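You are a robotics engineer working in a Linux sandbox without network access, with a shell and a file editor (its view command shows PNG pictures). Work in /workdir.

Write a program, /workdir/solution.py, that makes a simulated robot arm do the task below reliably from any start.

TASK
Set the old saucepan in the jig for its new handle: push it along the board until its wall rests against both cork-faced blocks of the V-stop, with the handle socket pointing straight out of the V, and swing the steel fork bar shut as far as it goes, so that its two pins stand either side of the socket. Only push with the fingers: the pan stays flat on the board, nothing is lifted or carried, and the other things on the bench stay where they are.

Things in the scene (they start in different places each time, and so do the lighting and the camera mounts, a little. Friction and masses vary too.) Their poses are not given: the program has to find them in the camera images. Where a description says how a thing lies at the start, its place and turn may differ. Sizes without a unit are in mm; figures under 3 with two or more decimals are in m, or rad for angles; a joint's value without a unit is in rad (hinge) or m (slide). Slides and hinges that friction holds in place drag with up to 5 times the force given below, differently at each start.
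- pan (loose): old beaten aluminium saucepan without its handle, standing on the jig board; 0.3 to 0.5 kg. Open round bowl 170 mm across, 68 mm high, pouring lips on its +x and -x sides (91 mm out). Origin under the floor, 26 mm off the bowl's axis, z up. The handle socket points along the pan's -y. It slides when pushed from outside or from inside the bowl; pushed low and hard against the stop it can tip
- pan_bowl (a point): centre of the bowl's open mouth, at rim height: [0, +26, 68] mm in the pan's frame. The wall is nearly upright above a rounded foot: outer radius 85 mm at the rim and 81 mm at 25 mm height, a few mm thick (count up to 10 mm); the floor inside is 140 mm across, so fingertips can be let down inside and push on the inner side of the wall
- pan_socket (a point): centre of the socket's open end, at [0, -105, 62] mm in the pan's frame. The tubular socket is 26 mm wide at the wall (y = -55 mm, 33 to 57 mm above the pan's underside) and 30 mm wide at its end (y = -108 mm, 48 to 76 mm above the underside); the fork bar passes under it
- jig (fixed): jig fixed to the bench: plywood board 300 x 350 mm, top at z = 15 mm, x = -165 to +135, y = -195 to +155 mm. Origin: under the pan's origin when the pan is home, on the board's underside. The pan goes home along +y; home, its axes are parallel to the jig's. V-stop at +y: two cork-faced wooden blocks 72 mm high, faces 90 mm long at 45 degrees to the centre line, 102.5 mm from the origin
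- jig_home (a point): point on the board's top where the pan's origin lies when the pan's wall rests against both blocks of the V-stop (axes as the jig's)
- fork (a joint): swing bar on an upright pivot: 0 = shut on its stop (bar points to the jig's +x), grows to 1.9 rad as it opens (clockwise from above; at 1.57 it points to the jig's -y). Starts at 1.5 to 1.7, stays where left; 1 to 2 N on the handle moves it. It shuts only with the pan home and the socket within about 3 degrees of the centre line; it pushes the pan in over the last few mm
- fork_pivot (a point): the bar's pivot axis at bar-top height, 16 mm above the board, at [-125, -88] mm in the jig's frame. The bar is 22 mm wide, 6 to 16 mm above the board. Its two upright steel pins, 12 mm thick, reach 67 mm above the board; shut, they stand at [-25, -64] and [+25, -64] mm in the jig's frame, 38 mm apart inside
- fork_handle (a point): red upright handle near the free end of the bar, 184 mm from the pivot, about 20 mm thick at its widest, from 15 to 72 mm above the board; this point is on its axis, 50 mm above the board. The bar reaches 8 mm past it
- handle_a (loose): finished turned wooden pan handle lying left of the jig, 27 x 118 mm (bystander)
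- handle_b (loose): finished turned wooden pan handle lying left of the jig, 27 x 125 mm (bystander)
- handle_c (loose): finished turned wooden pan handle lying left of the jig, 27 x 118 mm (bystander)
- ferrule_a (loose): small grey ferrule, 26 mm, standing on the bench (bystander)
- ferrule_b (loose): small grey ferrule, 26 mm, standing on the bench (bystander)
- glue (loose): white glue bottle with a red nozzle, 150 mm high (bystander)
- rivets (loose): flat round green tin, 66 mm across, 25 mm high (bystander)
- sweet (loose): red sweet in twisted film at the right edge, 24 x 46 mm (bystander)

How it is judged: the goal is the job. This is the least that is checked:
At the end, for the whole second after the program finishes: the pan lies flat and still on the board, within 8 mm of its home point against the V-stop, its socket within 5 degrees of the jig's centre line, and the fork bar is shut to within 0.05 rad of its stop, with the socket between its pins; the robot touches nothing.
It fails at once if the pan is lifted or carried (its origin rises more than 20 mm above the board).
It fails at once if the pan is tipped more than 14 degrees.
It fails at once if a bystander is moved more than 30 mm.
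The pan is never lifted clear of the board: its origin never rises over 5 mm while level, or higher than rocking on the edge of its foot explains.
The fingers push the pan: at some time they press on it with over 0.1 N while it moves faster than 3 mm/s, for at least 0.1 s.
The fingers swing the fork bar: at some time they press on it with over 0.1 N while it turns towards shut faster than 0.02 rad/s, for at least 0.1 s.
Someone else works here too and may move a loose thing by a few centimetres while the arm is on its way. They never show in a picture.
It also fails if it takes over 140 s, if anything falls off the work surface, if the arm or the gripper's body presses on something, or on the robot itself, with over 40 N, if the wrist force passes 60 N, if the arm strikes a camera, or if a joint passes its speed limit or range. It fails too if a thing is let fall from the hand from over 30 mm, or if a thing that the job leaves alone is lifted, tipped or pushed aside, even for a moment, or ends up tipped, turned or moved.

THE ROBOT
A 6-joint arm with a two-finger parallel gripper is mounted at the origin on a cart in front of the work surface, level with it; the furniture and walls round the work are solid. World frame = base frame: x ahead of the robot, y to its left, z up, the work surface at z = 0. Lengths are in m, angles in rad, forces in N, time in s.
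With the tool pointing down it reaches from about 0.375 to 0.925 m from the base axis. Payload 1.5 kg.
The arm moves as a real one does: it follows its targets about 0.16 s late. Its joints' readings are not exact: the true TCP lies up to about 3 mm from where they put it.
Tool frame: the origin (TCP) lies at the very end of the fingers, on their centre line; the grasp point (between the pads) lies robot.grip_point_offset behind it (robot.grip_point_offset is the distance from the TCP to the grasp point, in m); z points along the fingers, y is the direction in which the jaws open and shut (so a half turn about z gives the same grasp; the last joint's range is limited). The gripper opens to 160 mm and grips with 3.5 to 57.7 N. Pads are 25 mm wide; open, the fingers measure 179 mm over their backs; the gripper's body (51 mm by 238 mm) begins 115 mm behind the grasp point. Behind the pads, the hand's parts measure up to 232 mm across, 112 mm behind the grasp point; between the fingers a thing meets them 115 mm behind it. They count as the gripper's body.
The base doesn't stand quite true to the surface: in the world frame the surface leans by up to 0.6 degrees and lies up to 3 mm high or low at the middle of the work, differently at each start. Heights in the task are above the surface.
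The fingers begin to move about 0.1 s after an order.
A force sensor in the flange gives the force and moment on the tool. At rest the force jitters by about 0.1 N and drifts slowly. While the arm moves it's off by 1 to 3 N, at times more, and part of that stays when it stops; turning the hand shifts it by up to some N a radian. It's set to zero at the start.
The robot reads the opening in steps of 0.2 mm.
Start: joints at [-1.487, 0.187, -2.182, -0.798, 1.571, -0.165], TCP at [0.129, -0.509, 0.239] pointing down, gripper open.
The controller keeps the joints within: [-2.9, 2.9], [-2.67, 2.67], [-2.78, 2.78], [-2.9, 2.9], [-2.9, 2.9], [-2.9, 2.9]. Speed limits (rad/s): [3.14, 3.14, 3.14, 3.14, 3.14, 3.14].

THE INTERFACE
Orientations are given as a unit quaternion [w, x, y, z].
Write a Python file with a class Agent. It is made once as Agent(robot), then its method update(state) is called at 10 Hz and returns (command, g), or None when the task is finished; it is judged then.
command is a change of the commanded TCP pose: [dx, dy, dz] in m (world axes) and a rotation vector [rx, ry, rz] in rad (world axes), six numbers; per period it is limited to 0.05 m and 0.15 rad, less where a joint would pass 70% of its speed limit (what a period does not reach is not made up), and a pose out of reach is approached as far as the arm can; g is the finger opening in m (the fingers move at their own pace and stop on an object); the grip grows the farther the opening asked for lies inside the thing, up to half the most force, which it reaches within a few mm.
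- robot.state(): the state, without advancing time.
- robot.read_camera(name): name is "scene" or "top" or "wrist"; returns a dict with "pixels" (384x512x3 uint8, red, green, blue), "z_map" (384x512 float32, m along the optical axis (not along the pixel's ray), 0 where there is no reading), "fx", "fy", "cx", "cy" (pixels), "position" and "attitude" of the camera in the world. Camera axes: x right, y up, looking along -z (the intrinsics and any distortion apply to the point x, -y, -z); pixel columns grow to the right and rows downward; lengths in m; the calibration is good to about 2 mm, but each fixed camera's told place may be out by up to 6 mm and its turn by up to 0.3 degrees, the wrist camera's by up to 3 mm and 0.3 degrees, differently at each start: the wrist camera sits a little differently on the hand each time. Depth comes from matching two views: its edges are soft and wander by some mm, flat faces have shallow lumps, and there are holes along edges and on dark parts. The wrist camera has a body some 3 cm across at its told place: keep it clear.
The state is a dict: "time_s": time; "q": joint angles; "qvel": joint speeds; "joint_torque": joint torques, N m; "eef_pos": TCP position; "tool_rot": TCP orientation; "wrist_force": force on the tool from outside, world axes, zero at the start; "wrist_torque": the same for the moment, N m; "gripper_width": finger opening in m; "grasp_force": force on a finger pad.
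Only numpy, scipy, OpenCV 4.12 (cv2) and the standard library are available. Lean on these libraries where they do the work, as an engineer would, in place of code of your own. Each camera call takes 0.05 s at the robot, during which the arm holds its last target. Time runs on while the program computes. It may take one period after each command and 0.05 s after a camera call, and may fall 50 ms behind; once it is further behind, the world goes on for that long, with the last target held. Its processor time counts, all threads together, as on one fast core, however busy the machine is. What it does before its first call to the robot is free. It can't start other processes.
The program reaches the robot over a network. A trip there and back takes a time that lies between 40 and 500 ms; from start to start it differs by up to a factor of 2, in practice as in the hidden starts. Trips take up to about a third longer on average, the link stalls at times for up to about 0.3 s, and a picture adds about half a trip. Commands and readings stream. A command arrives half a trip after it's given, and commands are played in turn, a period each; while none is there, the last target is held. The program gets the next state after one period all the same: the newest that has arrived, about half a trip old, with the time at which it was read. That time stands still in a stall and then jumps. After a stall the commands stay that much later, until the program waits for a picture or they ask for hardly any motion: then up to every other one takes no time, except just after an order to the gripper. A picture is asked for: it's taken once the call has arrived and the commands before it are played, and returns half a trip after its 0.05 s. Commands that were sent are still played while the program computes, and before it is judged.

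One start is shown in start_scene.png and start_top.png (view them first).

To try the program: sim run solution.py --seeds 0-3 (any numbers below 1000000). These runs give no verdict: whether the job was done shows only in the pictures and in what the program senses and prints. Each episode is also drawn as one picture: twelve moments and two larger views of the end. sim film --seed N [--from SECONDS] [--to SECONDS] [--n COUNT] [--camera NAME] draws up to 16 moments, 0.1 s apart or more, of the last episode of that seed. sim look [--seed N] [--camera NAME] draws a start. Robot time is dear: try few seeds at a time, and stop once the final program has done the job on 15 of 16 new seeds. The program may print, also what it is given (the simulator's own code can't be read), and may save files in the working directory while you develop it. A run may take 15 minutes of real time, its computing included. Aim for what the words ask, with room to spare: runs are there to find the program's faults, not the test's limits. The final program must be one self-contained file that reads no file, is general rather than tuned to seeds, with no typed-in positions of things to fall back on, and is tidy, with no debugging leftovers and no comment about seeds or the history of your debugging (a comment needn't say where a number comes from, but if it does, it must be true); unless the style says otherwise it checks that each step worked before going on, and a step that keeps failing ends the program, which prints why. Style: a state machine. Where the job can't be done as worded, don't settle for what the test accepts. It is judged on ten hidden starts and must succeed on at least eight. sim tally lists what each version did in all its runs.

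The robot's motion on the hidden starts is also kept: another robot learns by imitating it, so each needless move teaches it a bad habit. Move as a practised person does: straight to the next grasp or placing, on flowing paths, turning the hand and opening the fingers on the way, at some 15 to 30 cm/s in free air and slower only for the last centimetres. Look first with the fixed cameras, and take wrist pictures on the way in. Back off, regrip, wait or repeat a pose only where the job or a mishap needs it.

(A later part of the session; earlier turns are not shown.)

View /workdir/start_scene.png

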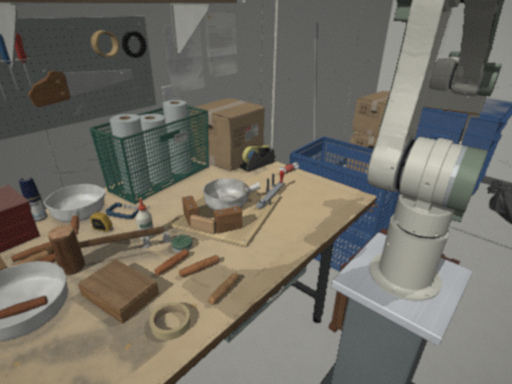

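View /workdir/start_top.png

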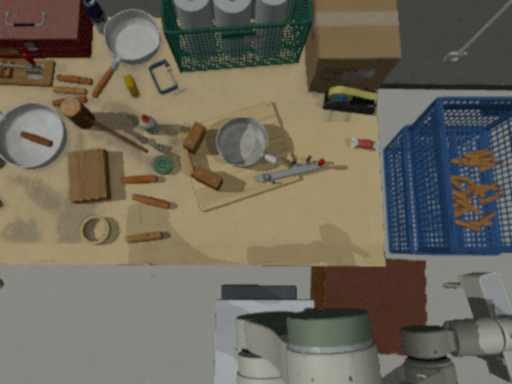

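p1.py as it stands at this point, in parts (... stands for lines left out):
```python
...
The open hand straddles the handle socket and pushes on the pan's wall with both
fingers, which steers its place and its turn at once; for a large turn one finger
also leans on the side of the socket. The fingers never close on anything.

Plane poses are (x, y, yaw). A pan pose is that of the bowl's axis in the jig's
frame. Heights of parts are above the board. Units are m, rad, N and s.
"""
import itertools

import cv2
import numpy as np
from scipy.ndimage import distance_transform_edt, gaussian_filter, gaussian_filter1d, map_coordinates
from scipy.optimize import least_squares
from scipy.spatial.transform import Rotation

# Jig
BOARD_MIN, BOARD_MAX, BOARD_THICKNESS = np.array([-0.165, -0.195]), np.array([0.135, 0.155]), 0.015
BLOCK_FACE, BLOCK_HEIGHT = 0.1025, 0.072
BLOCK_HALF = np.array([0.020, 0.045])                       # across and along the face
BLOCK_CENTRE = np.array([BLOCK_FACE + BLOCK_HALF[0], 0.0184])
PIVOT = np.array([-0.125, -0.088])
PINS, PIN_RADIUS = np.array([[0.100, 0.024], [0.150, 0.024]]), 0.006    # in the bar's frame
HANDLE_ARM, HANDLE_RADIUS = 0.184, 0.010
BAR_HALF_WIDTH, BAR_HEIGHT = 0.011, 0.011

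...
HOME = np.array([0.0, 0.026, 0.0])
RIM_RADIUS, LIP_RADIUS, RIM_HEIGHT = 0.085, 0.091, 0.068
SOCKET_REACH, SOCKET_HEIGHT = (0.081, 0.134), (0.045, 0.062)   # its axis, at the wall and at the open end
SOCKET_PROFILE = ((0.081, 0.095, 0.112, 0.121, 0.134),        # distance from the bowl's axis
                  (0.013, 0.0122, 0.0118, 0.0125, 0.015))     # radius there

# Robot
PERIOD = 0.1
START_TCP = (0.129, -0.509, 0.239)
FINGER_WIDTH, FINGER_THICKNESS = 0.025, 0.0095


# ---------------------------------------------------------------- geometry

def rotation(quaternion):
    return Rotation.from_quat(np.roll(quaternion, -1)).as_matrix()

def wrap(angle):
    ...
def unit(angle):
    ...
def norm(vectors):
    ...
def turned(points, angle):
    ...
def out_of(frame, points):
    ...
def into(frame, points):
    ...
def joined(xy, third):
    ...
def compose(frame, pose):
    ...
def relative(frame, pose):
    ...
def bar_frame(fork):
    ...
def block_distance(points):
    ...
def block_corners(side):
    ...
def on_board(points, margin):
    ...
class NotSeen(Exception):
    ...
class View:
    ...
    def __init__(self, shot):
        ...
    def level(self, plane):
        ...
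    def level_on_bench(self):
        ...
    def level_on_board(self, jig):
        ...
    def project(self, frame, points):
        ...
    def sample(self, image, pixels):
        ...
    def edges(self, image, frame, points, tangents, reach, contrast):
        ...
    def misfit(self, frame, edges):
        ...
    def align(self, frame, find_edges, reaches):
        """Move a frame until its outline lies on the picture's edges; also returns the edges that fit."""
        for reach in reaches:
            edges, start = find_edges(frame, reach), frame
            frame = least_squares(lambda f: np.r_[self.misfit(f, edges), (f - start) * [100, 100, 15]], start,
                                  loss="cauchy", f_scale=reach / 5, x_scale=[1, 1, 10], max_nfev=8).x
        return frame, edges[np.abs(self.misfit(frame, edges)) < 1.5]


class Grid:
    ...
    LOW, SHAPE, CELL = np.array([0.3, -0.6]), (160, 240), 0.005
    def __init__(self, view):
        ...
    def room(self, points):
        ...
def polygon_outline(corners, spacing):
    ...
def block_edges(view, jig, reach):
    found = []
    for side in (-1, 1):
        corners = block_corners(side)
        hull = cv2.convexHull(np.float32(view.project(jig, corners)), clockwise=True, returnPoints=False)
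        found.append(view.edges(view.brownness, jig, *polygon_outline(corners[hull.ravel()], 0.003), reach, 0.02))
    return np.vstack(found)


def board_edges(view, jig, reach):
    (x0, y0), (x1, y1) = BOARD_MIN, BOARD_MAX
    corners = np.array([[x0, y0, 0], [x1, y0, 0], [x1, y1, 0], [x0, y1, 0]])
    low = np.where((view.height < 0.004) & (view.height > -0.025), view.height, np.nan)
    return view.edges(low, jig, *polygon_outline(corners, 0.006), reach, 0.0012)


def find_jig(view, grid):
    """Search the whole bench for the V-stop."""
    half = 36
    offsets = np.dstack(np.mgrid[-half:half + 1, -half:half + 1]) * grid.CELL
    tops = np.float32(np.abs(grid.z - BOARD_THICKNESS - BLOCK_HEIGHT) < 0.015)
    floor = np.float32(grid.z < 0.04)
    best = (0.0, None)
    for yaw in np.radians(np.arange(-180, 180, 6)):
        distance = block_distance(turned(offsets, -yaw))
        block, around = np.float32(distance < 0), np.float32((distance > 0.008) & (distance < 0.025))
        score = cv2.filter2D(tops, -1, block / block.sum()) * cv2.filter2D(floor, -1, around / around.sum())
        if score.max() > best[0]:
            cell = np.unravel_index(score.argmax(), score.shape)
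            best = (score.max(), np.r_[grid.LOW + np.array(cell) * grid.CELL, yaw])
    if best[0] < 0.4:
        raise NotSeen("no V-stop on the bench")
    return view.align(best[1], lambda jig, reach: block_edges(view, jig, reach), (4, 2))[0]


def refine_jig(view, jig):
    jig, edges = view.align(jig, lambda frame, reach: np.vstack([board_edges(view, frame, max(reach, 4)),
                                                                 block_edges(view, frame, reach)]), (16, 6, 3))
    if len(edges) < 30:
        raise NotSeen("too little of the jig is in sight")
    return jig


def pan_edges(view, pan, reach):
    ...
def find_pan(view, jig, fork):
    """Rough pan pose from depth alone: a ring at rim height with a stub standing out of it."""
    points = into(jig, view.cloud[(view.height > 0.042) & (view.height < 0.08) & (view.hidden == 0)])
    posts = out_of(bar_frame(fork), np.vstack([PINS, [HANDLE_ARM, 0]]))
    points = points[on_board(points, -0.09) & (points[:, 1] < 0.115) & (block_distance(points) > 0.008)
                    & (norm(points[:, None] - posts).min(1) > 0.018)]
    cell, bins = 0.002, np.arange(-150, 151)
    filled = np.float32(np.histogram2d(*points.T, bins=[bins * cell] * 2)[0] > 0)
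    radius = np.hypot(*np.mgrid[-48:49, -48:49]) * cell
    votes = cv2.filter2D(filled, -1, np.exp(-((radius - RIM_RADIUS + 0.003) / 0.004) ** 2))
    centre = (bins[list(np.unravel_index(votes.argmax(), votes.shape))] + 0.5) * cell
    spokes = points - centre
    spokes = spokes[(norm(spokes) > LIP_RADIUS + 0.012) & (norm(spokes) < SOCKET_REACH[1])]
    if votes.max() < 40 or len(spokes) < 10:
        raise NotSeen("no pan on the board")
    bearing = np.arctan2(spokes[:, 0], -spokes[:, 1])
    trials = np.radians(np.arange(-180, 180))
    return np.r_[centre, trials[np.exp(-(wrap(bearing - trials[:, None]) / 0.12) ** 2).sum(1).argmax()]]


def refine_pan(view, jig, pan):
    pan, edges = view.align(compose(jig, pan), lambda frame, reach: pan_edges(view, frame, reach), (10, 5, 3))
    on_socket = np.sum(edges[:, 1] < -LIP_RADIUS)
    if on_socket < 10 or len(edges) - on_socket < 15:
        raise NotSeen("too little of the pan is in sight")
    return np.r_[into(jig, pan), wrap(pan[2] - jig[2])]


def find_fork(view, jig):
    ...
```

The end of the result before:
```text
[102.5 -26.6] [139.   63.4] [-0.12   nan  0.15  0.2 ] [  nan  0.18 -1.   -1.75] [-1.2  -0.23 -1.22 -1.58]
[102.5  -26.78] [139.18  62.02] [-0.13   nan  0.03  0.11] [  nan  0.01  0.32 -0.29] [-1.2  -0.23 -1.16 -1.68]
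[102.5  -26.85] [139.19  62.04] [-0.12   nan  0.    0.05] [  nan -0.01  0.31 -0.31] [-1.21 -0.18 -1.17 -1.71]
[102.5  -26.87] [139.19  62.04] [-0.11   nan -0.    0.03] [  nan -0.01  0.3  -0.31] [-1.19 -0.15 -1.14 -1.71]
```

```bash
cd /workdir; python3 - <<'E'
s=open('p1.py').read()
s=s.replace('np.array([0.020, 0.045])                       #','np.array([0.0183, 0.0445])                     #').replace('0.0184])','0.0176])')
s=s.replace('(x0, y0), (x1, y1) = BOARD_MIN, BOARD_MAX','(x0, y0), (x1, y1) = BOARD_MIN + 0.001, BOARD_MAX - 0.001     # depth shows the edges slightly inset')
s=s.replace('''FINGER_WIDTH, FINGER_THICKNESS = 0.025, 0.0095
''','''SHOULDER_OFFSET, WRIST_RANGE = 0.086, 2.8
FINGER_WIDTH, FINGER_THICKNESS, BODY_HALF_LENGTH = 0.025, 0.0095, 0.119

# Pushing
STRADDLE = 0.110                    # finger opening while the pan is pushed
STANDOFF = np.sqrt(RIM_RADIUS ** 2 - STRADDLE ** 2 / 4) + FINGER_WIDTH / 2      # TCP to the bowl's axis
LEAN = np.radians(24.5)             # skew of the hand at which a finger meets the socket's side
PAD_FRICTION, FOOT_RADIUS = 0.4, 0.055
PUSH_HEIGHT, SWING_HEIGHT, CLEAR_HEIGHT, HOVER_HEIGHT, LOOKOUT_HEIGHT = 0.044, 0.036, 0.088, 0.110, 0.230
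GATE = 0.028                        # distance from home at which the pan's course is checked
FREE_SPEED, PUSH_SPEED, SLOW_SPEED, FEEL_SPEED = 0.27, 0.07, 0.03, 0.0025
TURN_SPEED = 1.35
HOME_TOLERANCE, YAW_TOLERANCE, FORK_TOLERANCE = 0.003, np.radians(2.0), 0.025
MAX_VISITS = 4                      # a state entered more often than this keeps failing
''')
open('p1.py','w').write(s)
E
cat > p2.py <<'E'


def camera_error(view, tcp, tool, opening):
    """How far the wrist camera sits from its told place (tool axes), judged by where it sees the fingers."""
    x, y, z = ((view.cloud[::2, ::2].reshape(-1, 3) - tcp) @ tool).T
    fingers = (z > -0.06) & (z < -0.015) & (np.abs(x) < 0.02) & (np.abs(np.abs(y) - opening / 2) < 0.012)
    pads = [y[fingers & (np.abs(x) < 0.006) & (side * y > 0)] for side in (-1, 1)]
    if min(map(len, pads)) < 10:
        return np.zeros(3)
    return np.array([FINGER_WIDTH / 2 - np.percentile(x[fingers], 97), -np.mean(list(map(np.median, pads))), 0])


# ---------------------------------------------------------------- planning

def straddle_pose(skew, gap=0.0):
    """The hand in the pan's frame, its y towards the bowl's axis and a gap short of touching."""
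    skew = np.clip(skew, gap / 0.1 - LEAN, LEAN - gap / 0.1)
    return np.r_[turned([0, -STANDOFF - 1.3 * gap], skew), skew]


def push_cone(skew):
    """Inward face normals of the cone of pan motions (x, y, FOOT_RADIUS * yaw) that the fingers can push."""
    hand = straddle_pose(skew)
    corners = out_of(hand, np.array([[-STRADDLE, FINGER_WIDTH], [STRADDLE, FINGER_WIDTH]]) / 2)
    contacts = [(corner, -corner / RIM_RADIUS) for corner in corners]
    if abs(skew) == LEAN:
        side = np.sign(skew)
        contacts.append((out_of(hand, -np.array([side * STRADDLE, FINGER_WIDTH]) / 2), [side, 0]))
    rays = np.array([[fx, fy, (x * fy - y * fx) / FOOT_RADIUS] for (x, y), normal in contacts
                     for fx, fy in turned(normal, np.arctan([-PAD_FRICTION, PAD_FRICTION]))])
    faces = np.array([np.cross(a, b) for a, b in itertools.permutations(rays, 2)])
    faces /= norm(faces)[:, None]
    return faces[np.all(faces @ rays.T > -1e-9, 1)]


def jig_clearance(frames, discs, fork):
    """Least gap between discs (x, y, radius) carried by each frame and the jig's upright parts."""
    centres = out_of(frames[..., None, :], discs)
    gap = block_distance(centres)
    posts = out_of(bar_frame(fork), np.vstack([PINS, [HANDLE_ARM, 0]]))
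    for post, radius in zip(posts, (PIN_RADIUS, PIN_RADIUS, HANDLE_RADIUS)):
        gap = np.minimum(gap, norm(centres - post) - radius)
    return (gap - discs[:, 2]).min(-1)


def bowl_clearance(pans, fork):
    """Least gap between the bowl and the blocks or the bar; small too if its foot nears the board's edge."""
    discs = np.array([[0, 0, BLOCK_FACE - HOME[1] / np.sqrt(2)], [0.06, 0, 0.031], [-0.06, 0, 0.031]])
    along, across = np.moveaxis(into(bar_frame(fork), pans), -1, 0)
    to_bar = np.hypot(along - np.clip(along, -0.03, HANDLE_ARM), across) - BAR_HALF_WIDTH - 0.081
    to_edge = np.minimum(pans[..., :2] - BOARD_MIN, BOARD_MAX - pans[..., :2]).min(-1) - 0.04
    return np.minimum(jig_clearance(pans, discs, fork), np.minimum(to_bar, to_edge))


def socket_clearance(pans, fork):
    return jig_clearance(pans, np.array([[0, -0.100, 0.014], [0, -0.122, 0.018]]), fork)


def finger_clearance(hands, fork):
    middle = (STRADDLE + FINGER_THICKNESS) / 2
    return jig_clearance(hands, np.array([[-middle, 0, 0.012], [middle, 0, 0.012]]), fork)


def candidate_paths(pan, samples):
    """Curves that take the pan home, differing in their bulge and in how early the turn is done."""
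    s = np.linspace(0, 1, samples)[:, None] ** 1.4
    start, distance = pan[:2], norm(pan[:2] - HOME[:2])
    turns = [pan[2]] if abs(pan[2]) < 2.2 else [pan[2], pan[2] - np.copysign(2 * np.pi, pan[2])]
    paths = []
    for x, y, slant in itertools.product((-0.6, -0.25, 0, 0.3), (-1.0, -0.4, 0, 0.3), (0, 0.2)):
        first, second = start + distance * np.array([x, y]), HOME[:2] + [slant * start[0], -0.35 * distance]
        xy = (1 - s) ** 3 * start + 3 * s * (1 - s) * ((1 - s) * first + s * second) + s ** 3 * HOME[:2]
        paths += [np.hstack([xy, turn * np.maximum(1 - s / done, 0) ** 1.3])
                  for turn in turns for done in (0.2, 0.4, 0.7)]
    return np.array(paths)


def tool_twist(hands):
    """Yaw from a world hand path to the tool's x axis, camera leading if the last joint's range allows it."""
    base = np.arctan2(hands[..., 1], hands[..., 0]) - np.arcsin(SHOULDER_OFFSET / norm(hands[..., :2]))
    leading, trailing = (np.abs(base - hands[..., 2] - twist).max(-1) < WRIST_RANGE
                         for twist in (np.pi / 2, -np.pi / 2))
    return np.where(leading, np.pi / 2, np.where(trailing, -np.pi / 2, np.nan))


Stroke = collections.namedtuple("Stroke", "path skew twist")


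def plan_stroke(pan, jig, fork, grid, earlier=None):
    """The best single push home, or None if the pan would slip off the fingers or hit something on each."""
    paths = candidate_paths(pan, 20)
    steps = np.diff(paths, axis=1)
    motion = joined(turned(steps, steps[..., 2] / 2 - paths[:, 1:, 2]), steps[..., 2] * FOOT_RADIUS)
    length = norm(motion).sum(1)
    motion /= norm(motion)[..., None] + 1e-12
    closing_in = np.maximum(0.012 - 0.2 * norm(paths[..., :2] - HOME[:2]), 0)
    setting_out = np.linspace(0.007, -0.04, paths.shape[1]).clip(0)
    pan_gap = (np.minimum(bowl_clearance(paths, fork) + closing_in, socket_clearance(paths, fork))
               + setting_out).min(1)
    best_cost, best = np.inf, None
    for skew in LEAN * np.array([-1, -0.5, 0, 0.5, 1]):
        hold = (motion @ push_cone(skew).T).min((1, 2))
        keep = np.flatnonzero((hold > 0.02) & (pan_gap > 0.005))
        if len(keep) == 0:
            continue
        hands = np.concatenate([compose(paths[keep, :1], straddle_pose(skew, 0.007)),
                                compose(paths[keep], straddle_pose(skew))], 1)
        gap = np.minimum(pan_gap[keep], finger_clearance(hands, fork).min(1))
        hands = compose(jig, hands)
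        twist = tool_twist(hands)
        room = grid.room(out_of(hands[..., None, :], BODY_HALF_LENGTH * np.array([[-1, 0], [1, 0]]))).min((1, 2))
        cost = (length[keep] + 0.5 * np.maximum(0.25 - hold[keep], 0) + 8 * np.maximum(0.014 - gap, 0)
                + 0.03 * abs(skew) + 0.05 * (twist < 0))
        if earlier:
            cost += 0.05 * abs(skew - earlier.skew) + 0.2 * (twist != earlier.twist)
        cost[(gap < 0.005) | (room < 0.025) | np.isnan(twist)] = np.inf
        if cost.min() < best_cost:
            best_cost, best = cost.min(), (keep[cost.argmin()], skew, twist[cost.argmin()])
    return best and Stroke(candidate_paths(pan, 80)[best[0]], *best[1:])


def plan_drag(pan, jig, fork, grid):
    """A near place to which the pan can be drawn straight and from which one push takes it home, or None."""
    places = np.array([[x, y, pan[2]] for x in (-0.015, 0.01, 0.04) for y in (-0.035, -0.065, -0.095)])
    for place in sorted(places, key=lambda p: norm(p - pan)):
        way = np.linspace(pan, place, 12)
        gap = np.minimum(bowl_clearance(way, fork), socket_clearance(way, fork))
        if (norm(place - pan) > 0.015 and gap.min() > min(gap[0], 0.004) - 0.001 and gap[-1] > 0.01
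                and plan_stroke(place, jig, fork, grid)):
            return place
    return None


# ------------------------------------------------------------------ motion

def timed(start, legs):
    """One pose (x, y, z, yaw) per period along legs of (poses, speed), with eased ends and corners."""
    poses = np.vstack([start] + [leg for leg, _ in legs])
    speeds = np.concatenate([np.full(len(np.atleast_2d(leg)), speed) for leg, speed in legs])
    steps = np.diff(poses, axis=0)
    times = np.r_[0, np.cumsum(np.maximum(norm(steps * [1, 1, 1, 0.05]) / speeds,
                                          np.abs(steps[:, 3]) / TURN_SPEED))]
    ticks = np.arange(-3 * PERIOD, times[-1] + 4 * PERIOD, PERIOD)
    window = np.array([1, 2, 2, 1]) / 6
    return np.stack([np.convolve(np.interp(ticks, times, column), window, "valid")[1:] for column in poses.T], 1)


def arch(start, end, rise):
    """A rounded hop between two poses that leaves upwards and arrives downwards."""
    s = np.linspace(0, 1, 24)[:, None]
    return start + (end - start) * s * s * (3 - 2 * s) + 4 * s * (1 - s) * [0, 0, rise, 0]


class GiveUp(Exception):
    """The job cannot be finished."""


class Agent:
    """State machine. Each state is a generator that yields commands and returns the next state."""

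    def __init__(self, robot):
        self.robot = robot
        self.state = self.target = self.opening = self.camera_shift = None
        self.grid = self.plane = self.jig = self.pan = self.fork = self.stroke = self.place = None
        self.forces = collections.deque(maxlen=3)
        self.machine = self.run()

    def update(self, state):
        self.state = state
        self.forces.append(state["wrist_force"])
        return next(self.machine, None)

    def run(self):
        step, visits = self.survey, collections.Counter()
        try:
            while step:
                visits[step.__name__] += 1
                if visits[step.__name__] > MAX_VISITS:
                    raise GiveUp(f"still not done after {MAX_VISITS} tries")
                step = yield from step()
        except (GiveUp, NotSeen) as reason:
            print(f"Gave up in '{step.__name__}': {reason}")
            if self.jig is not None:
                yield from self.move((self.raised(HOVER_HEIGHT), PUSH_SPEED))

    # ---- states

    def survey(self):
        """Find everything with the top camera, and check the wrist camera's seat against the fingers."""
        tool = rotation(self.state["tool_rot"])
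        self.target, self.opening = np.r_[START_TCP, np.arctan2(tool[1, 0], tool[0, 0])], self.state["gripper_width"]
        self.camera_shift = camera_error(View(self.robot.read_camera("wrist")), self.state["eef_pos"], tool,
                                         self.opening)
        view = View(self.robot.read_camera("top"))
        view.level_on_bench()
        self.grid, self.plane = Grid(view), view.plane
        try:
            self.jig = find_jig(view, self.grid)
            self.fork = find_fork(view, self.jig)
            self.pan = find_pan(view, self.jig, self.fork)
        except NotSeen as reason:
            print(f"Top camera: {reason}")
            yield self.command(self.target)
            return self.survey if self.jig is None else self.look_out
        return self.approach

    def approach(self):
        """Come to just above where the fingers will go down, and look again: the pan may have been moved."""
        if not self.plan():
            return self.look_out
        yield from self.travel(self.world(self.entry(), HOVER_HEIGHT), STRADDLE)
        try:
            self.look(search=True)
        except NotSeen as reason:
            print(f"Wrist camera: {reason}")
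            return self.look_out
        return self.plan() or self.look_out

    def look_out(self):
        """Get a view of the whole jig."""
        yield from self.travel(self.world(np.array([0, -0.08, np.pi / 2]), LOOKOUT_HEIGHT), 0.16)
        self.look(search=True)
        if not self.plan():
            raise GiveUp("there is no room to push the pan home from where it stands")
        return self.approach

    def steer(self):
        """Straddle the socket, then push and turn the pan until it is nearly home."""
        path, skew, _ = self.stroke
        path = path[:np.flatnonzero(np.r_[True, norm(path[1:, :2] - HOME[:2]) > GATE])[-1] + 1]
        if not (yield from self.let_down(self.entry(), PUSH_HEIGHT, STRADDLE)):
            return self.retreat
        hands = self.world(self.pushing(path), PUSH_HEIGHT)
        if not (yield from self.move((hands[0], SLOW_SPEED), (hands, PUSH_SPEED), limit=12)):
            return self.retreat
        try:
            self.look()
        except NotSeen as reason:
            print(f"The pan did not follow the fingers: {reason}")
            return self.retreat
        if norm(self.pan[:2] - path[-1, :2]) > 0.008 or abs(self.pan[2] - path[-1, 2]) > 0.17:
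            print(f"The pan strayed from its course: {self.report()}")
            return self.retreat
        return self.seat

    def seat(self):
        """Push out the remaining error, feel for the V-stop, let go and check."""
        hold = relative(self.pan, self.hand())
        s = np.linspace(1, 0, 16)
        early = np.clip((s - 0.12) / 0.88, 0, 1) ** 1.3
        near = HOME - [0, 0.0015, 0]
        hands = self.world(compose(near + (self.pan - near) * np.stack([early, s, early], 1), hold), PUSH_HEIGHT)
        if not (yield from self.move((hands, SLOW_SPEED), limit=12)):
            return self.retreat
        yield from self.feel(self.world(compose(HOME + [0, 0.004, 0], hold), PUSH_HEIGHT))
        self.opening = STRADDLE + 0.014
        yield from self.move((self.world(compose(near, hold), PUSH_HEIGHT), SLOW_SPEED))
        try:
            self.look()
        except NotSeen as reason:
            print(f"The pan is not at the V-stop: {reason}")
            return self.retreat
        if not self.pan_is_home():
            print(f"The pan is not home: {self.report()}")
            return self.retreat
        return self.swing

    def swing(self):
        """Push the red handle round with the closed fingers until the bar meets its stop."""
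        def behind_handle(fork):
            return compose(bar_frame(fork), np.array([HANDLE_ARM, -HANDLE_RADIUS - FINGER_WIDTH / 2, np.pi / 2]))

        def arc(start, end):
            return self.world(behind_handle(np.linspace(start, end, 30)), SWING_HEIGHT)

        pins_enter, nearly_shut = min(self.fork, 0.5), min(self.fork, 0.012)
        if not (yield from self.let_down(behind_handle(self.fork + 0.08), SWING_HEIGHT, 0.0)):
            return self.retreat
        if not (yield from self.move((arc(self.fork + 0.08, self.fork), 0.05), (arc(self.fork, pins_enter), 0.15),
                                     (arc(pins_enter, nearly_shut), 0.05), limit=22)):
            return self.retreat
        yield from self.feel(self.world(behind_handle(-0.04), SWING_HEIGHT))
        off = behind_handle(0.04)
        yield from self.move((self.world(off, SWING_HEIGHT), SLOW_SPEED), (self.world(off, 0.15), 0.2))
        return self.inspect

    def inspect(self):
        """Check the finished job."""
        try:
            self.look(search=True)
        except NotSeen as reason:
            print(f"Wrist camera: {reason}")
            return self.look_out
        if self.pan_is_home() and self.fork < FORK_TOLERANCE:
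            print(f"Done: {self.report()}")
            return None
        print(f"Not done yet: {self.report()}")
        yield self.command(self.target)
        return self.swing if self.pan_is_home() else self.approach

    def retreat(self):
        """After a mishap: take the fingers out and see how things stand."""
        if self.opening > 0:
            self.opening = STRADDLE + 0.014
        yield from self.move((self.raised(HOVER_HEIGHT + 0.03), PUSH_SPEED))
        return self.inspect

    def drag(self):
        """Make room: push on the inner side of the wall with the closed fingers."""
        entry, way = self.entry(), self.place[:2] - self.pan[:2]
        if not (yield from self.let_down(entry, PUSH_HEIGHT, 0.0)):
            return self.retreat
        end, off = (np.r_[self.place[:2] + reach * way / norm(way), entry[2]] for reach in (0.064, 0.054))
        if not (yield from self.move((self.world(np.array([end, off]), PUSH_HEIGHT), PUSH_SPEED), limit=12)):
            return self.retreat
        self.pan = self.place
        return self.approach

    # ---- knowing and deciding

    def look(self, search=False):
        """Update the jig and the pan from a wrist picture; without a search the pan is taken to be at the fingers."""
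        shot = dict(self.robot.read_camera("wrist"))
        shot["position"] = shot["position"] + np.r_[turned(self.camera_shift * [1, -1, 0], self.target[3]), 0]
        view = View(shot)
        view.level_on_board(self.jig)
        self.jig = refine_jig(view, self.jig)
        if search:
            self.plane = view.plane
            try:
                self.fork = find_fork(view, self.jig)
            except NotSeen:
                if self.fork is None:
                    raise
            guess = find_pan(view, self.jig, self.fork)
        else:
            guess = compose(self.hand(), relative(self.pushing(np.zeros(3)), np.zeros(3)))
        self.pan = refine_pan(view, self.jig, guess)

    def plan(self):
        """Choose how to move the pan; returns the state that does it, or None if there is no way."""
        self.stroke = plan_stroke(self.pan, self.jig, self.fork, self.grid, self.stroke)
        if self.stroke:
            return self.steer
        self.place = plan_drag(self.pan, self.jig, self.fork, self.grid)
        return None if self.place is None else self.drag

    def pushing(self, pan, gap=0.0):
        """Tool pose in the jig's frame for the planned stroke, with the pan at a given pose."""
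        return compose(pan, straddle_pose(self.stroke.skew, gap) + [0, 0, self.stroke.twist])

    def entry(self):
        """Tool pose in the jig's frame at which the fingers go down for the planned move."""
        if self.stroke:
            return self.pushing(self.stroke.path[0], 0.007)
        way = self.place[:2] - self.pan[:2]
        return np.r_[self.pan[:2] + 0.035 * way / norm(way), self.hand()[2]]

    def pan_is_home(self):
        return norm(self.pan[:2] - HOME[:2]) < HOME_TOLERANCE and abs(self.pan[2]) < YAW_TOLERANCE

    def report(self):
        return (f"pan {1e3 * norm(self.pan[:2] - HOME[:2]):.1f} mm from home, "
                f"socket {np.degrees(self.pan[2]):+.1f} deg off the centre line, fork at {self.fork:.3f} rad")

    # ---- moving

    def hand(self):
        """Commanded tool pose in the jig's frame."""
        return relative(self.jig, self.target[[0, 1, 3]])

    def world(self, hand, height):
        """World (x, y, z, yaw) of tool poses in the jig's frame, with the fingertips at a height above the board."""
        x, y, yaw = np.moveaxis(compose(self.jig, hand), -1, 0)
        return np.stack([x, y, self.plane[0] * x + self.plane[1] * y + self.plane[2] + height, yaw], -1)

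    def raised(self, height):
        """The commanded pose, lifted to a height above the board if it is lower."""
        return np.maximum(self.target, self.world(self.hand(), height))

    def command(self, pose):
        step, self.target = pose - self.target, pose
        return np.r_[step[:3], 0, 0, step[3]], self.opening

    def move(self, *legs, limit=np.inf, opening=None):
        """Follow legs of (poses, speed); a new opening is ordered once the fingers are clear of the work.

        If the force changes by more than the limit, the hand backs off and the result is False.
        """
        start, rest = self.target, np.mean(self.forces, 0)
        poses = timed(start, legs)
        for count, pose in enumerate(poses):
            if opening is not None and pose[2] > self.world(self.hand(), CLEAR_HEIGHT - 0.01)[2]:
                self.opening = opening
            yield self.command(pose)
            drift = 6 * abs(pose[3] - start[3])         # turning the hand shifts the sensor's zero
            if norm(self.forces[-1] - rest) > limit + drift:
                print("The fingers met something: backing off")
                trail = np.vstack([start, poses[:count + 1]])
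                met = norm(trail[:, :3] - self.state["eef_pos"]).argmin()
                for back in np.linspace(pose, trail[max(met - 2, 0)], 5)[1:]:
                    yield self.command(back)
                return False
        return True

    def feel(self, farthest):
        """Creep towards a pose until the fingers meet firm resistance; the result tells whether they did."""
        way, rest = (farthest - self.target)[:3], np.mean(self.forces, 0)
        for pose in np.linspace(self.target, farthest, int(norm(way) / (FEEL_SPEED * PERIOD)) + 1)[1:]:
            yield self.command(pose)
            if (rest - self.forces[-1]) @ way / norm(way) > 5:
                return True
        return False

    def travel(self, pose, opening):
        yield from self.move((self.raised(HOVER_HEIGHT), 0.15), (pose, FREE_SPEED), opening=opening)

    def let_down(self, hand, height, opening):
        """Take the fingers over everything to a tool pose in the jig's frame."""
        start, above = self.raised(CLEAR_HEIGHT), self.world(hand, CLEAR_HEIGHT)
        rise = min(0.2 * norm((above - start)[:2]), 0.03)
        return (yield from self.move((start, 0.15), (arch(start, above, rise), FREE_SPEED if rise > 0.01 else 0.1),
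                                     (self.world(hand, height), 0.08), limit=10, opening=opening))
E
sed -i 's/^import itertools/import collections\nimport itertools/' p1.py; cat p1.py p2.py > solution.py
cat > dbg.py <<'E'


import pickle as _pk
_A=Agent
class _R:
    def __init__(s,r,a): s.r=r; s.a=a
    def read_camera(s,n):
        c=s.r.read_camera(n); s.a.pics.append((n,c,s.a.state['time_s'],s.a.target))
        if n=='top' and not s.a.id: s.a.id=int(c['position'][0]*1e7)%100000; print('id',s.a.id)
        return c
    def state(s): return s.r.state()
_S=np.array([1e3,1e3,57.3])
np.set_printoptions(suppress=True,linewidth=220,precision=1)
class Agent(_A):
    def __init__(s,r): s.pics=[]; s.log=[]; s.est=[]; s.id=None; super().__init__(_R(r,s))
    def update(s,st):
        c=None
        try: c=super().update(st)
        finally:
            s.log.append((st,s.target,s.opening))
            if c is None: _pk.dump((s.log,s.pics,s.est,s.camera_shift),open(f'data/r{s.id}.pkl','wb'))
        return c
    def look(s,*a,**k):
        r=super().look(*a,**k); s.est.append((len(s.pics)-1,s.jig,s.pan,s.fork)); print(f"{s.state['time_s']:.1f} look",s.jig*_S,s.pan*_S,s.fork and round(s.fork,3)); return r
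    def plan(s):
        r=super().plan(); print(' plan',s.pan*_S,r and r.__name__,np.degrees(s.stroke[1:]) if s.stroke else s.place); return r
    def feel(s,*a,**k):
        t=s.target; r=yield from super().feel(*a,**k); print(f"{s.state['time_s']:.1f} feel",r,round(norm((s.target-t)[:3])*1e3,1)); return r
E
cat > tp.py <<'E'
from solution import *
import pickle,time
v=View(pickle.load(open('data/start1.pkl','rb'))['top']); v.level_on_bench(); g=Grid(v); j=np.array([.62,.1,.25])
t=time.time();n=0
for x,y in [(-20,-60),(0,-55),(0,-90),(30,-50),(30,-80),(60,-50),(60,-85),(85,-60),(30,-20),(0,0)]:
    o=''
    for a in (-180,-150,-120,-90,-60,-45,-30,-15,-5,0,5,15,30,45,60,90,120,150):
        p=np.array([x/1e3,y/1e3,np.radians(a)]); s=plan_stroke(p,j,1.55,g);n+=1
        o+=f"{np.degrees(s.skew):4.0f}{'f' if s.twist<0 else ' '}{norm(np.diff(s.path[:,:2],axis=0)).sum()*1e3:3.0f}|" if s else ('  drag  |' if plan_drag(p,j,1.55,g) is not None else '  ----  |')
    print(f'{x:4}{y:4}',o)
print((time.time()-t)/n)
E
OMP_NUM_THREADS=1 python3 tp.py; sed -i 's/from p1/from solution/' v5.py; python3 v5.py
```

```text
 -20 -60   24 148|  drag  |  24  92|  24  92|  24  92|  24  92|  24  92|   0  91|   0  89|   0  88|   0  89| -12  89| -24  89| -24  89| -24  89| -24f 89| -24f 93|  24 148|
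   0 -55   24 101|  24 101|  24  85|  24  85|  24  85|  24  85|  24  85|  12  81|   0  81|   0  81|   0  81|   0  84| -24  84| -24  84| -24  84| -24f 84| -24f 84| -24f112|
   0 -90   24 126|  24 126|  24 122|  24 122|  24 122|  drag  |  24 122|   0 122|   0 116|   0 116|   0 116|   0 120| -24 120| -24 120| -24 120| -24f120| -24f120| -24f124|
  30 -50   24  90|  24  90|  24  89|  24  82|  24  82|  24  83|  24  82|  24  82|  12  82|  12  82|  12  82|   0  83|   0  91| -24  91| -24  91| -24f 91| -24f 91|  drag  |
  30 -80   24 121|  24 121|  24 119|  24 111|  24 111|  24 111|  24 111|  12 111|   0 111|   0 110|   0 111|   0 112|   0 113| -24 113| -24 125| -24f125| -24f125| -24f125|
  60 -50   drag  |  24  98|  24  98|  24  98|  24  98|  24 100|  24 100|  24  98|  24  98|  24  98|  24 100|  12  98|   0 105| -24 105| -24 113| -24f113| -24f113|  drag  |
  60 -85   24 140|  24 140|  24 140|  24 128|  24 128|  24 127|  24 127|  24 127|  24 127|  12 127|  12 127|   0 127|   0 127|   0 139| -24 139| -24f139| -24f139| -24f139|
  85 -60   drag  |  24 125|  24 125|  24 125|  24 125|  24 125|  24 125|  24 126|  24 126|  24 126|  24 126|  24 126|  12 126|   0 130| -24 140| -24f140| -24f161| -24f161|
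  30 -20   drag  |  24  93|  24  61|  24  56|  24  55|  24  55|  24  55|  24  55|  24  55|  24  55|  12  55|  12  56|  drag  | -24  60| -24  64| -24f 64|  drag  |  drag  |
   0   0   drag  |  drag  |  drag  |  24  27|  24  27|  24  27|  24  27|  24  27|  12  26|   0  26|   0  27| -24  27| -24  27| -24  27| -24  27| -24f 27|  drag  |  drag  |
0.012659072875976562
Traceback (most recent call last):
  File "/workdir/v5.py", line 6, in <module>
    t=time.time(); v=View(pickle.load(open(f'data/start{i}.pkl','rb'))['top']); v.level_on_bench(); g=Grid(v); j=find_jig(v,g); f=find_fork(v,j); p=find_pan(v,j,f)
                                                                                                                                                    ~~~~~~~~^^^^^^^
  File "/workdir/solution.py", line 310, in find_pan
    raise NotSeen("no pan on the board")
solution.NotSeen: no pan on the board
```

```bash
cd /workdir; cat > v7.py <<'E'
from solution import *
import pickle,time
np.set_printoptions(suppress=True,linewidth=220,precision=1)
S=np.array([1e3,1e3,57.3]);ims=[]
for i in range(8):
    c=pickle.load(open(f'data/start{i}.pkl','rb'))['top']
    t=time.process_time(); v=View(c); v.level_on_bench(); g=Grid(v); t1=time.process_time(); j=find_jig(v,g); print(i,j*S,t1-t,time.process_time()-t1)
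    im=cv2.resize(c['pixels'][...,::-1],None,fx=4,fy=4)
    for e in(block_edges(v,j,3),board_edges(v,j,3)):
        for a,b in zip(e[:,3:5],v.project(j,e[:,:3])):
            cv2.circle(im,tuple(np.int32(a*4+2)),1,(255,0,0),-1); cv2.circle(im,tuple(np.int32(b*4+2)),0,(0,255,0),-1)
    u=np.int32(v.project(j,np.zeros((1,3)))[0]*4); ims.append(cv2.getRectSubPix(im,(500,500),(float(u[0]),float(u[1]))))
cv2.imwrite('pics/a.png',np.vstack([np.hstack(ims[:4]),np.hstack(ims[4:])]))
E
python3 v7.py
```

View /workdir/pics/a.png

```text
0 [546.9  84.    8.4] 0.05259172200000006 0.4397046440000001
1 [624.6 117.7  26.4] 0.05244626299999999 0.4023342019999998
2 [671.3  49.5   9.7] 0.056603775000000134 0.40579249799999983
3 [648.5 152.   18.5] 0.04704656300000032 0.4032698539999999
4 [662.9 217.7   9.3] 0.04609292400000031 0.41594479799999995
5 [592.3  33.1  14.3] 0.053500486999999985 0.4061632149999994
6 [565.7  59.7  15.4] 0.048476213999999906 0.39203532000000063
7 [655.1 161.8  11.8] 0.04213685399999978 0.38963071899999946
```

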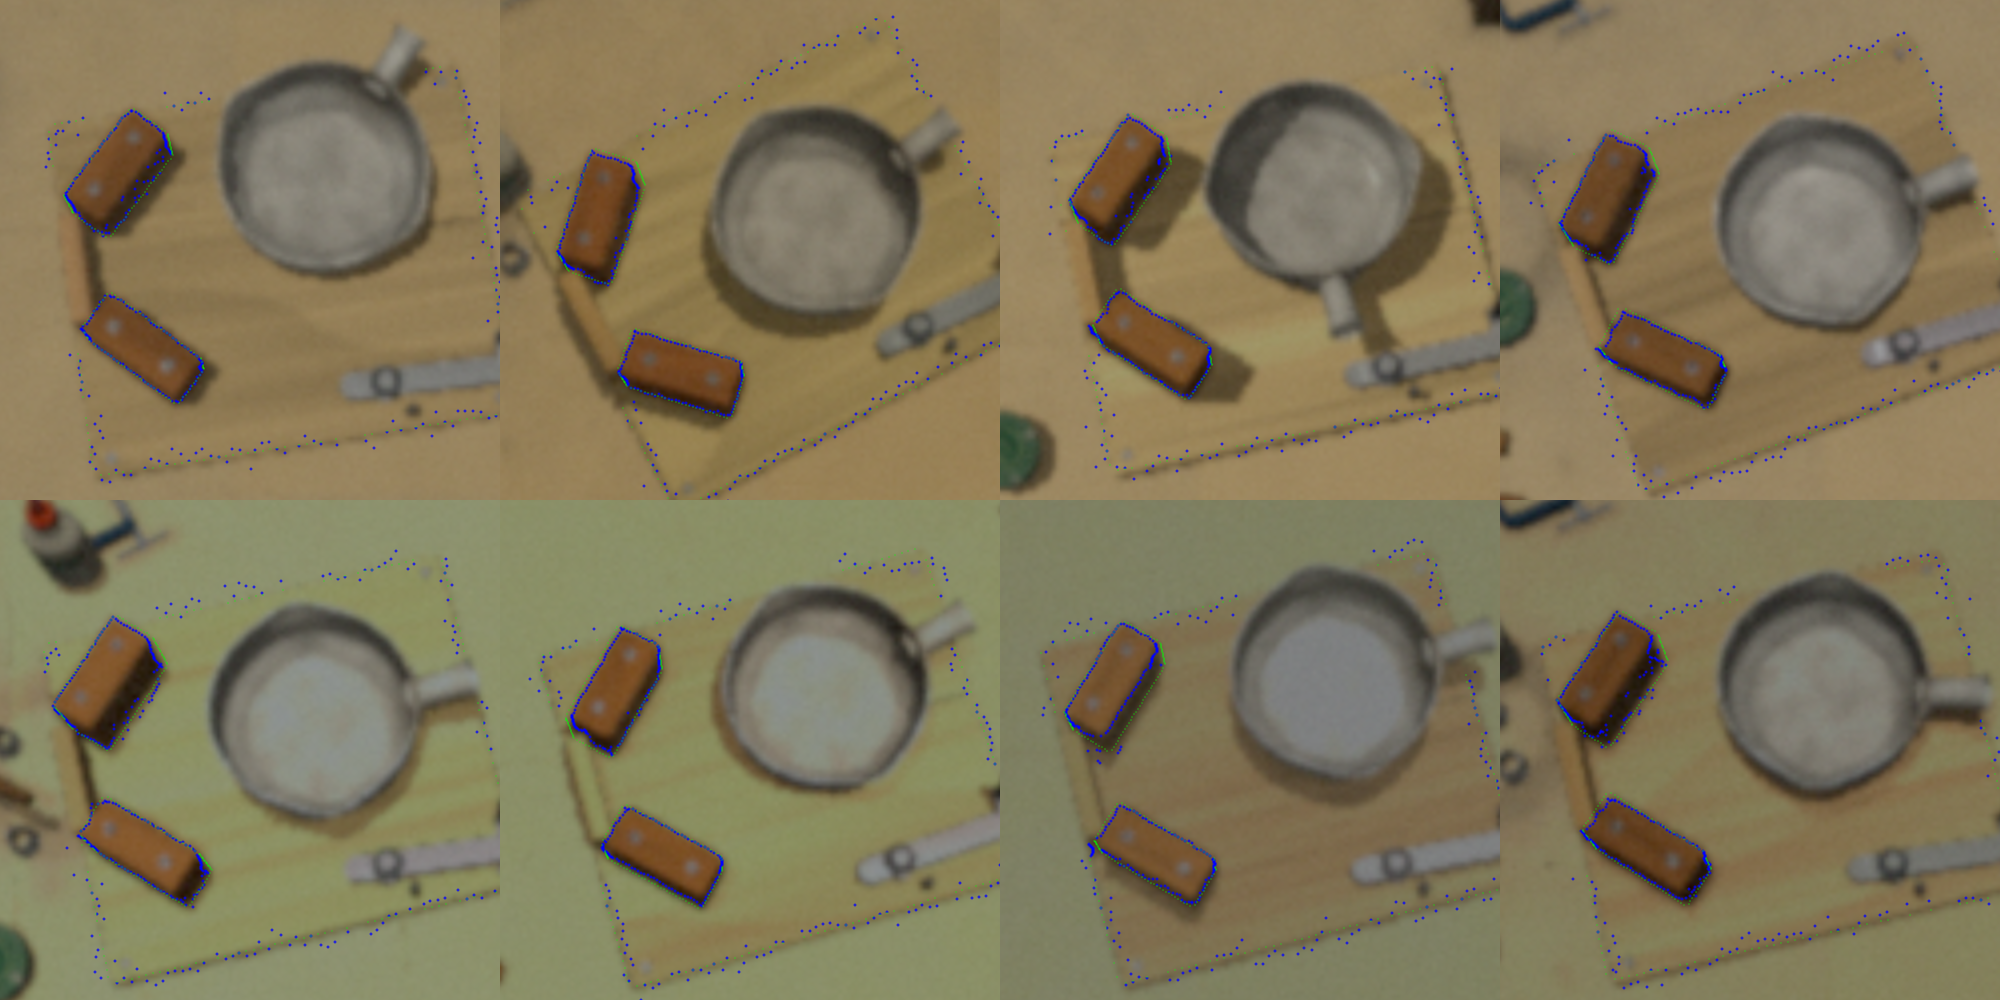

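```bash
cd /workdir; rm p1.py p2.py; python3 - <<'E'
s=open('solution.py').read()
def rep(a,b):
    global s
    assert s.count(a)==1,a
    s=s.replace(a,b)
rep('''        found.append(view.edges(view.brownness, jig, *polygon_outline(corners[hull.ravel()], 0.003), reach, 0.02))
''','''        points, tangents = polygon_outline(corners[hull.ravel()], 0.002)
        level = tangents[:, 2] == 0
        found.append(view.edges(view.brownness, jig, points[level], tangents[level], reach, 0.02))
''')
rep('''def find_jig(''','''def jig_edges(view, jig, reach):
    return np.vstack([board_edges(view, jig, reach + 1), block_edges(view, jig, reach)])


def find_jig(''')
rep('''    tops = np.float32(np.abs(grid.z - BOARD_THICKNESS - BLOCK_HEIGHT) < 0.015)
    floor = np.float32(grid.z < 0.04)
''','''    tops, floor = (cv2.pyrDown(np.float32(mask))
                   for mask in (np.abs(grid.z - BOARD_THICKNESS - BLOCK_HEIGHT) < 0.015, grid.z < 0.04))
''')
rep('''    half = 36
    offsets = np.dstack(np.mgrid[-half:half + 1, -half:half + 1]) * grid.CELL
''','''    offsets = np.dstack(np.mgrid[-18:19, -18:19]) * 2 * grid.CELL
''')
rep('np.array(cell) * grid.CELL','np.array(cell) * 2 * grid.CELL')
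rep('best[0] < 0.4','best[0] < 0.35')
rep('lambda jig, reach: block_edges(view, jig, reach), (4, 2))','jig_edges, (5, 3, 2))')
rep('''lambda frame, reach: np.vstack([board_edges(view, frame, max(reach, 4)),
                                                                 block_edges(view, frame, reach)]),''','jig_edges,')
rep('lambda frame, reach: pan_edges(view, frame, reach)','pan_edges')
rep('find_edges(frame, reach), frame','find_edges(self, frame, reach), frame')
rep('filled = np.float32(np.histogram2d(*points.T, bins=[bins * cell] * 2)[0] > 0)','filled = cv2.dilate(np.float32(np.histogram2d(*points.T, bins=[bins * cell] * 2)[0] > 0), np.ones((3, 3)))')
rep('votes.max() < 40','votes.max() < 100')
rep('view.height > 0.042','view.height > 0.036')
open('solution.py','w').write(s)
E
python3 v5.py | cut -c1-200; cat > go.sh <<'E'
cat solution.py dbg.py > dev.py; sim run dev.py --seeds $1
E
sh go.sh 0-1
```

```text
0 [546.9  83.9   8.5] 1.61 [ 55. -69.  49.] 0.33
1 [624.5 118.3  27.7] 1.61 [ -3. -65.   5.] 0.28
2 [671.2  49.1   9.9] 1.555 [ 39. -57. -90.] 0.28
3 [648.  152.3  20.3] 1.635 [ -3. -63.  -7.] 0.3
4 [663.1 217.6   9.7] 1.655 [ 13. -59.  -7.] 0.31
5 [590.9  30.6  14.4] 1.515 [ 29. -69.   9.] 0.29
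6 [565.8  59.4  16.3] 1.635 [ 41. -83.  -2.] 0.3
7 [655.8 161.7  13.5] 1.665 [ 33. -73. -22.] 0.31
[624.5 118.3  27.7] 1.6100000000000017
0 [632.4 113.7  28. ] [ -9. -59.   6.] [ -8.2 -59.4   5.4] 1.615 0.15
1 [632.4 113.7  28. ] [ -9. -59.   6.] [ -8.  -59.4   5.5] 1.61 0.14
2 [627.7 114.3  28.1] [ -9. -59.   7.] [ -8.3 -59.2   5.3] 1.62 0.13
3 [627.4 114.2  28. ] [ -7. -59.   6.] [ -8.  -59.2   5.3] 1.62 0.12
4 [626.8 109.1  28.1] [ -9. -59.   7.] [ -8.2 -59.    5.3] 1.61 0.12
5 [627.  108.9  28.1] [ -9. -59.   7.] [ -8.2 -59.    5.3] 1.61 0.14
6 [627.3 109.5  28.1] no pan on the board
7 [627.3 109.5  28.2] no pan on the board
8 [626.  109.1  28. ] too little of the pan is in sight
9 [626.  109.3  27.9] too little of the pan is in sight
[671.2  49.1   9.9] 1.5550000000000015
0 [665.4  49.9  10.6] [ 35. -57. -88.] [ 34.5 -57.2 -89.8] 1.55 0.14
1 [665.2  49.6  10.6] [ 35. -57. -89.] [ 34.5 -57.1 -89.8] 1.55 0.14
2 [664.3  48.4  10.7] [ 35. -57. -90.] [ 34.3 -57.  -89.7] 1.56 0.14
3 [664.3  48.4  10.6] [ 35. -57. -90.] [ 34.5 -57.  -89.6] 1.555 0.14
4 [665.6  46.9  10.7] [ 33. -57. -93.] [ 34.2 -56.8 -89.6] 1.535 0.14
5 [665.6  47.   10.6] [ 33. -57. -92.] [ 34.1 -56.8 -89.6] 1.555 0.15
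6 [665.5  47.2  10.7] the fork bar is out of sight
7 [665.5  47.1  10.7] too little of the pan is in sight
8 [664.2  47.3  10.4] [ 35. -57. -90.] [ 35.3 -58.  -89.5] 1.545 0.15
9 [664.4  47.2  10.5] [ 35. -57. -90.] [ 34.9 -57.6 -89.7] 1.55 0.15
[(-177, 90.4), (-171, 88.5), (-165, 86.9), (-159, 85.5), (-153, 85.1), (-147, 84.9), (-141, 84.7), (-135, 84.8), (-129, 84.5), (-123, 84.7), (-117, 84.5), (-111, 84.6), (-105, 84.8), (-75, 84.9), (-69
[-0.0, -0.1, -0.1, -0.2, -0.3, -0.4, -0.2, -0.1, -0.1]
[0.0, -0.1, -0.2, -0.3, -0.5, -0.6, -0.3, -0.1, -0.1]
seed 0: ran (43.13 s, 0.31 s of it while the program computed)
  peaks (forces smoothed over 0.04 s; joint_speed as a share of its limit): {'wrist_N': 12.66, 'joint_speed': 0.32}
  printed:
    id 46103
     plan [ 55. -67.  46.] steer [-24.5  90. ]
    4.1 look [540.7  81.2   9.4] [ 51.5 -62.8  46.6] 1.615
     plan [ 51.5 -62.8  46.6] steer [-24.5  90. ]
    8.4 look [541.5  83.6   8.9] [-0.6 -7.2  1.1] 1.615
    10.8 feel True 1.3
    11.3 look [543.3  82.9   8.6] [-1.3 27.5  1.3] 1.615
    The fingers met something: backing off
    Wrist camera: too little of the pan is in sight
    16.9 look [541.3  82.5   9.3] [ 0.1 25.2  0.8] 1.61
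     plan [ 0.1 25.2  0.8] steer [-24.5  90. ]
     plan [ 0.1 25.2  0.8] steer [-24.5  90. ]
    18.2 look [542.2  82.8   8.9] [-0.3 26.   1. ] 1.605
     plan [-0.3 26.   1. ] steer [-24.5  90. ]
    20.5 look [542.9  82.2   8.4] [-1.1 27.9  1.4] 1.605
    23.7 feel False 5.5
    24.1 look [543.3  82.6   8.6] [-1.2 27.4  1.8] 1.605
    33.5 feel True 6.3
    34.8 look [541.7  82.5   9.4] [ 0.4 24.9  0.9] 0.04
    Not done yet: pan 1.1 mm from home, socket +0.9 deg off the centre line, fork at 0.040 rad
    39.8 feel True 4.6
    41.1 look [541.7  82.4   9.4] [ 0.5 25.2  0.9] 0.02
    Done: pan 0.9 mm from home, socket +0.9 deg off the centre line, fork at 0.020 rad
seed 1: ran (33.98 s, 0.17 s of it while the program computed)
  peaks (forces smoothed over 0.04 s; joint_speed as a share of its limit): {'wrist_N': 11.7, 'joint_speed': 0.27}
  printed:
    id 54234
     plan [ -5. -63.   5.] steer [ 0. 90.]
    4.6 look [628.1 110.1  28.1] [ -7.9 -59.2   5.4] 1.605
     plan [ -7.9 -59.2   5.4] steer [ 0. 90.]
    8.0 look [626.1 116.4  27.3] [ -4.2 -10.3   2.1] 1.605
    10.6 feel True 1.0
    The pan is not at the V-stop: too little of the pan is in sight
    13.5 look [629.5 110.3  27.8] [-0.3 26.8  5.3] 1.61
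    Not done yet: pan 0.8 mm from home, socket +5.3 deg off the centre line, fork at 1.610 rad
     plan [-0.3 26.8  5.3] drag [ 0.  -0.   0.1]
    14.7 look [629.7 110.8  27.8] [-0.4 26.7  5.2] 1.625
     plan [-0.4 26.7  5.2] drag [ 0.  -0.   0.1]
     plan [ 10.  -35.    5.2] steer [ 0. 90.]
    19.3 look [628.2 109.8  27.8] [ 12.3 -31.6   4.3] 1.63
     plan [ 12.3 -31.6   4.3] steer [ 0. 90.]
    22.3 look [621.3 125.   27.5] [  5.8 -20.    1.9] 1.63
    The pan strayed from its course: pan 46.3 mm from home, socket +1.9 deg off the centre line, fork at 1.630 rad
    24.7 look [628.9 110.   28.1] [ 5.3 -2.5  1.1] 1.63
    Not done yet: pan 29.0 mm from home, socket +1.1 deg off the centre line, fork at 1.630 rad
     plan [ 5.3 -2.5  1.1] steer [ 0. 90.]
    26.0 look [628.  110.7  27.6] [ 5.7 -3.2  1.6] 1.63
     plan [ 5.7 -3.2  1.6] steer [ 0. 90.]
    28.6 look [620.4 126.7  27.4] [  5.1 -19.8   1.9] 1.63
    The pan strayed from its course: pan 46.0 mm from home, socket +1.9 deg off the centre line, fork at 1.630 rad
    30.9 look [628.8 110.3  27.9] [ 4.8 -1.9  1.6] 1.63
    Not done yet: pan 28.3 mm from home, socket +1.6 deg off the centre line, fork at 1.630 rad
    Gave up in 'approach': still not done after 4 tries
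seed 0 drawn, picture: /workdir/pics/film_12_0.png
seed 1 drawn, picture: /workdir/pics/film_12_1.png
2 run
```

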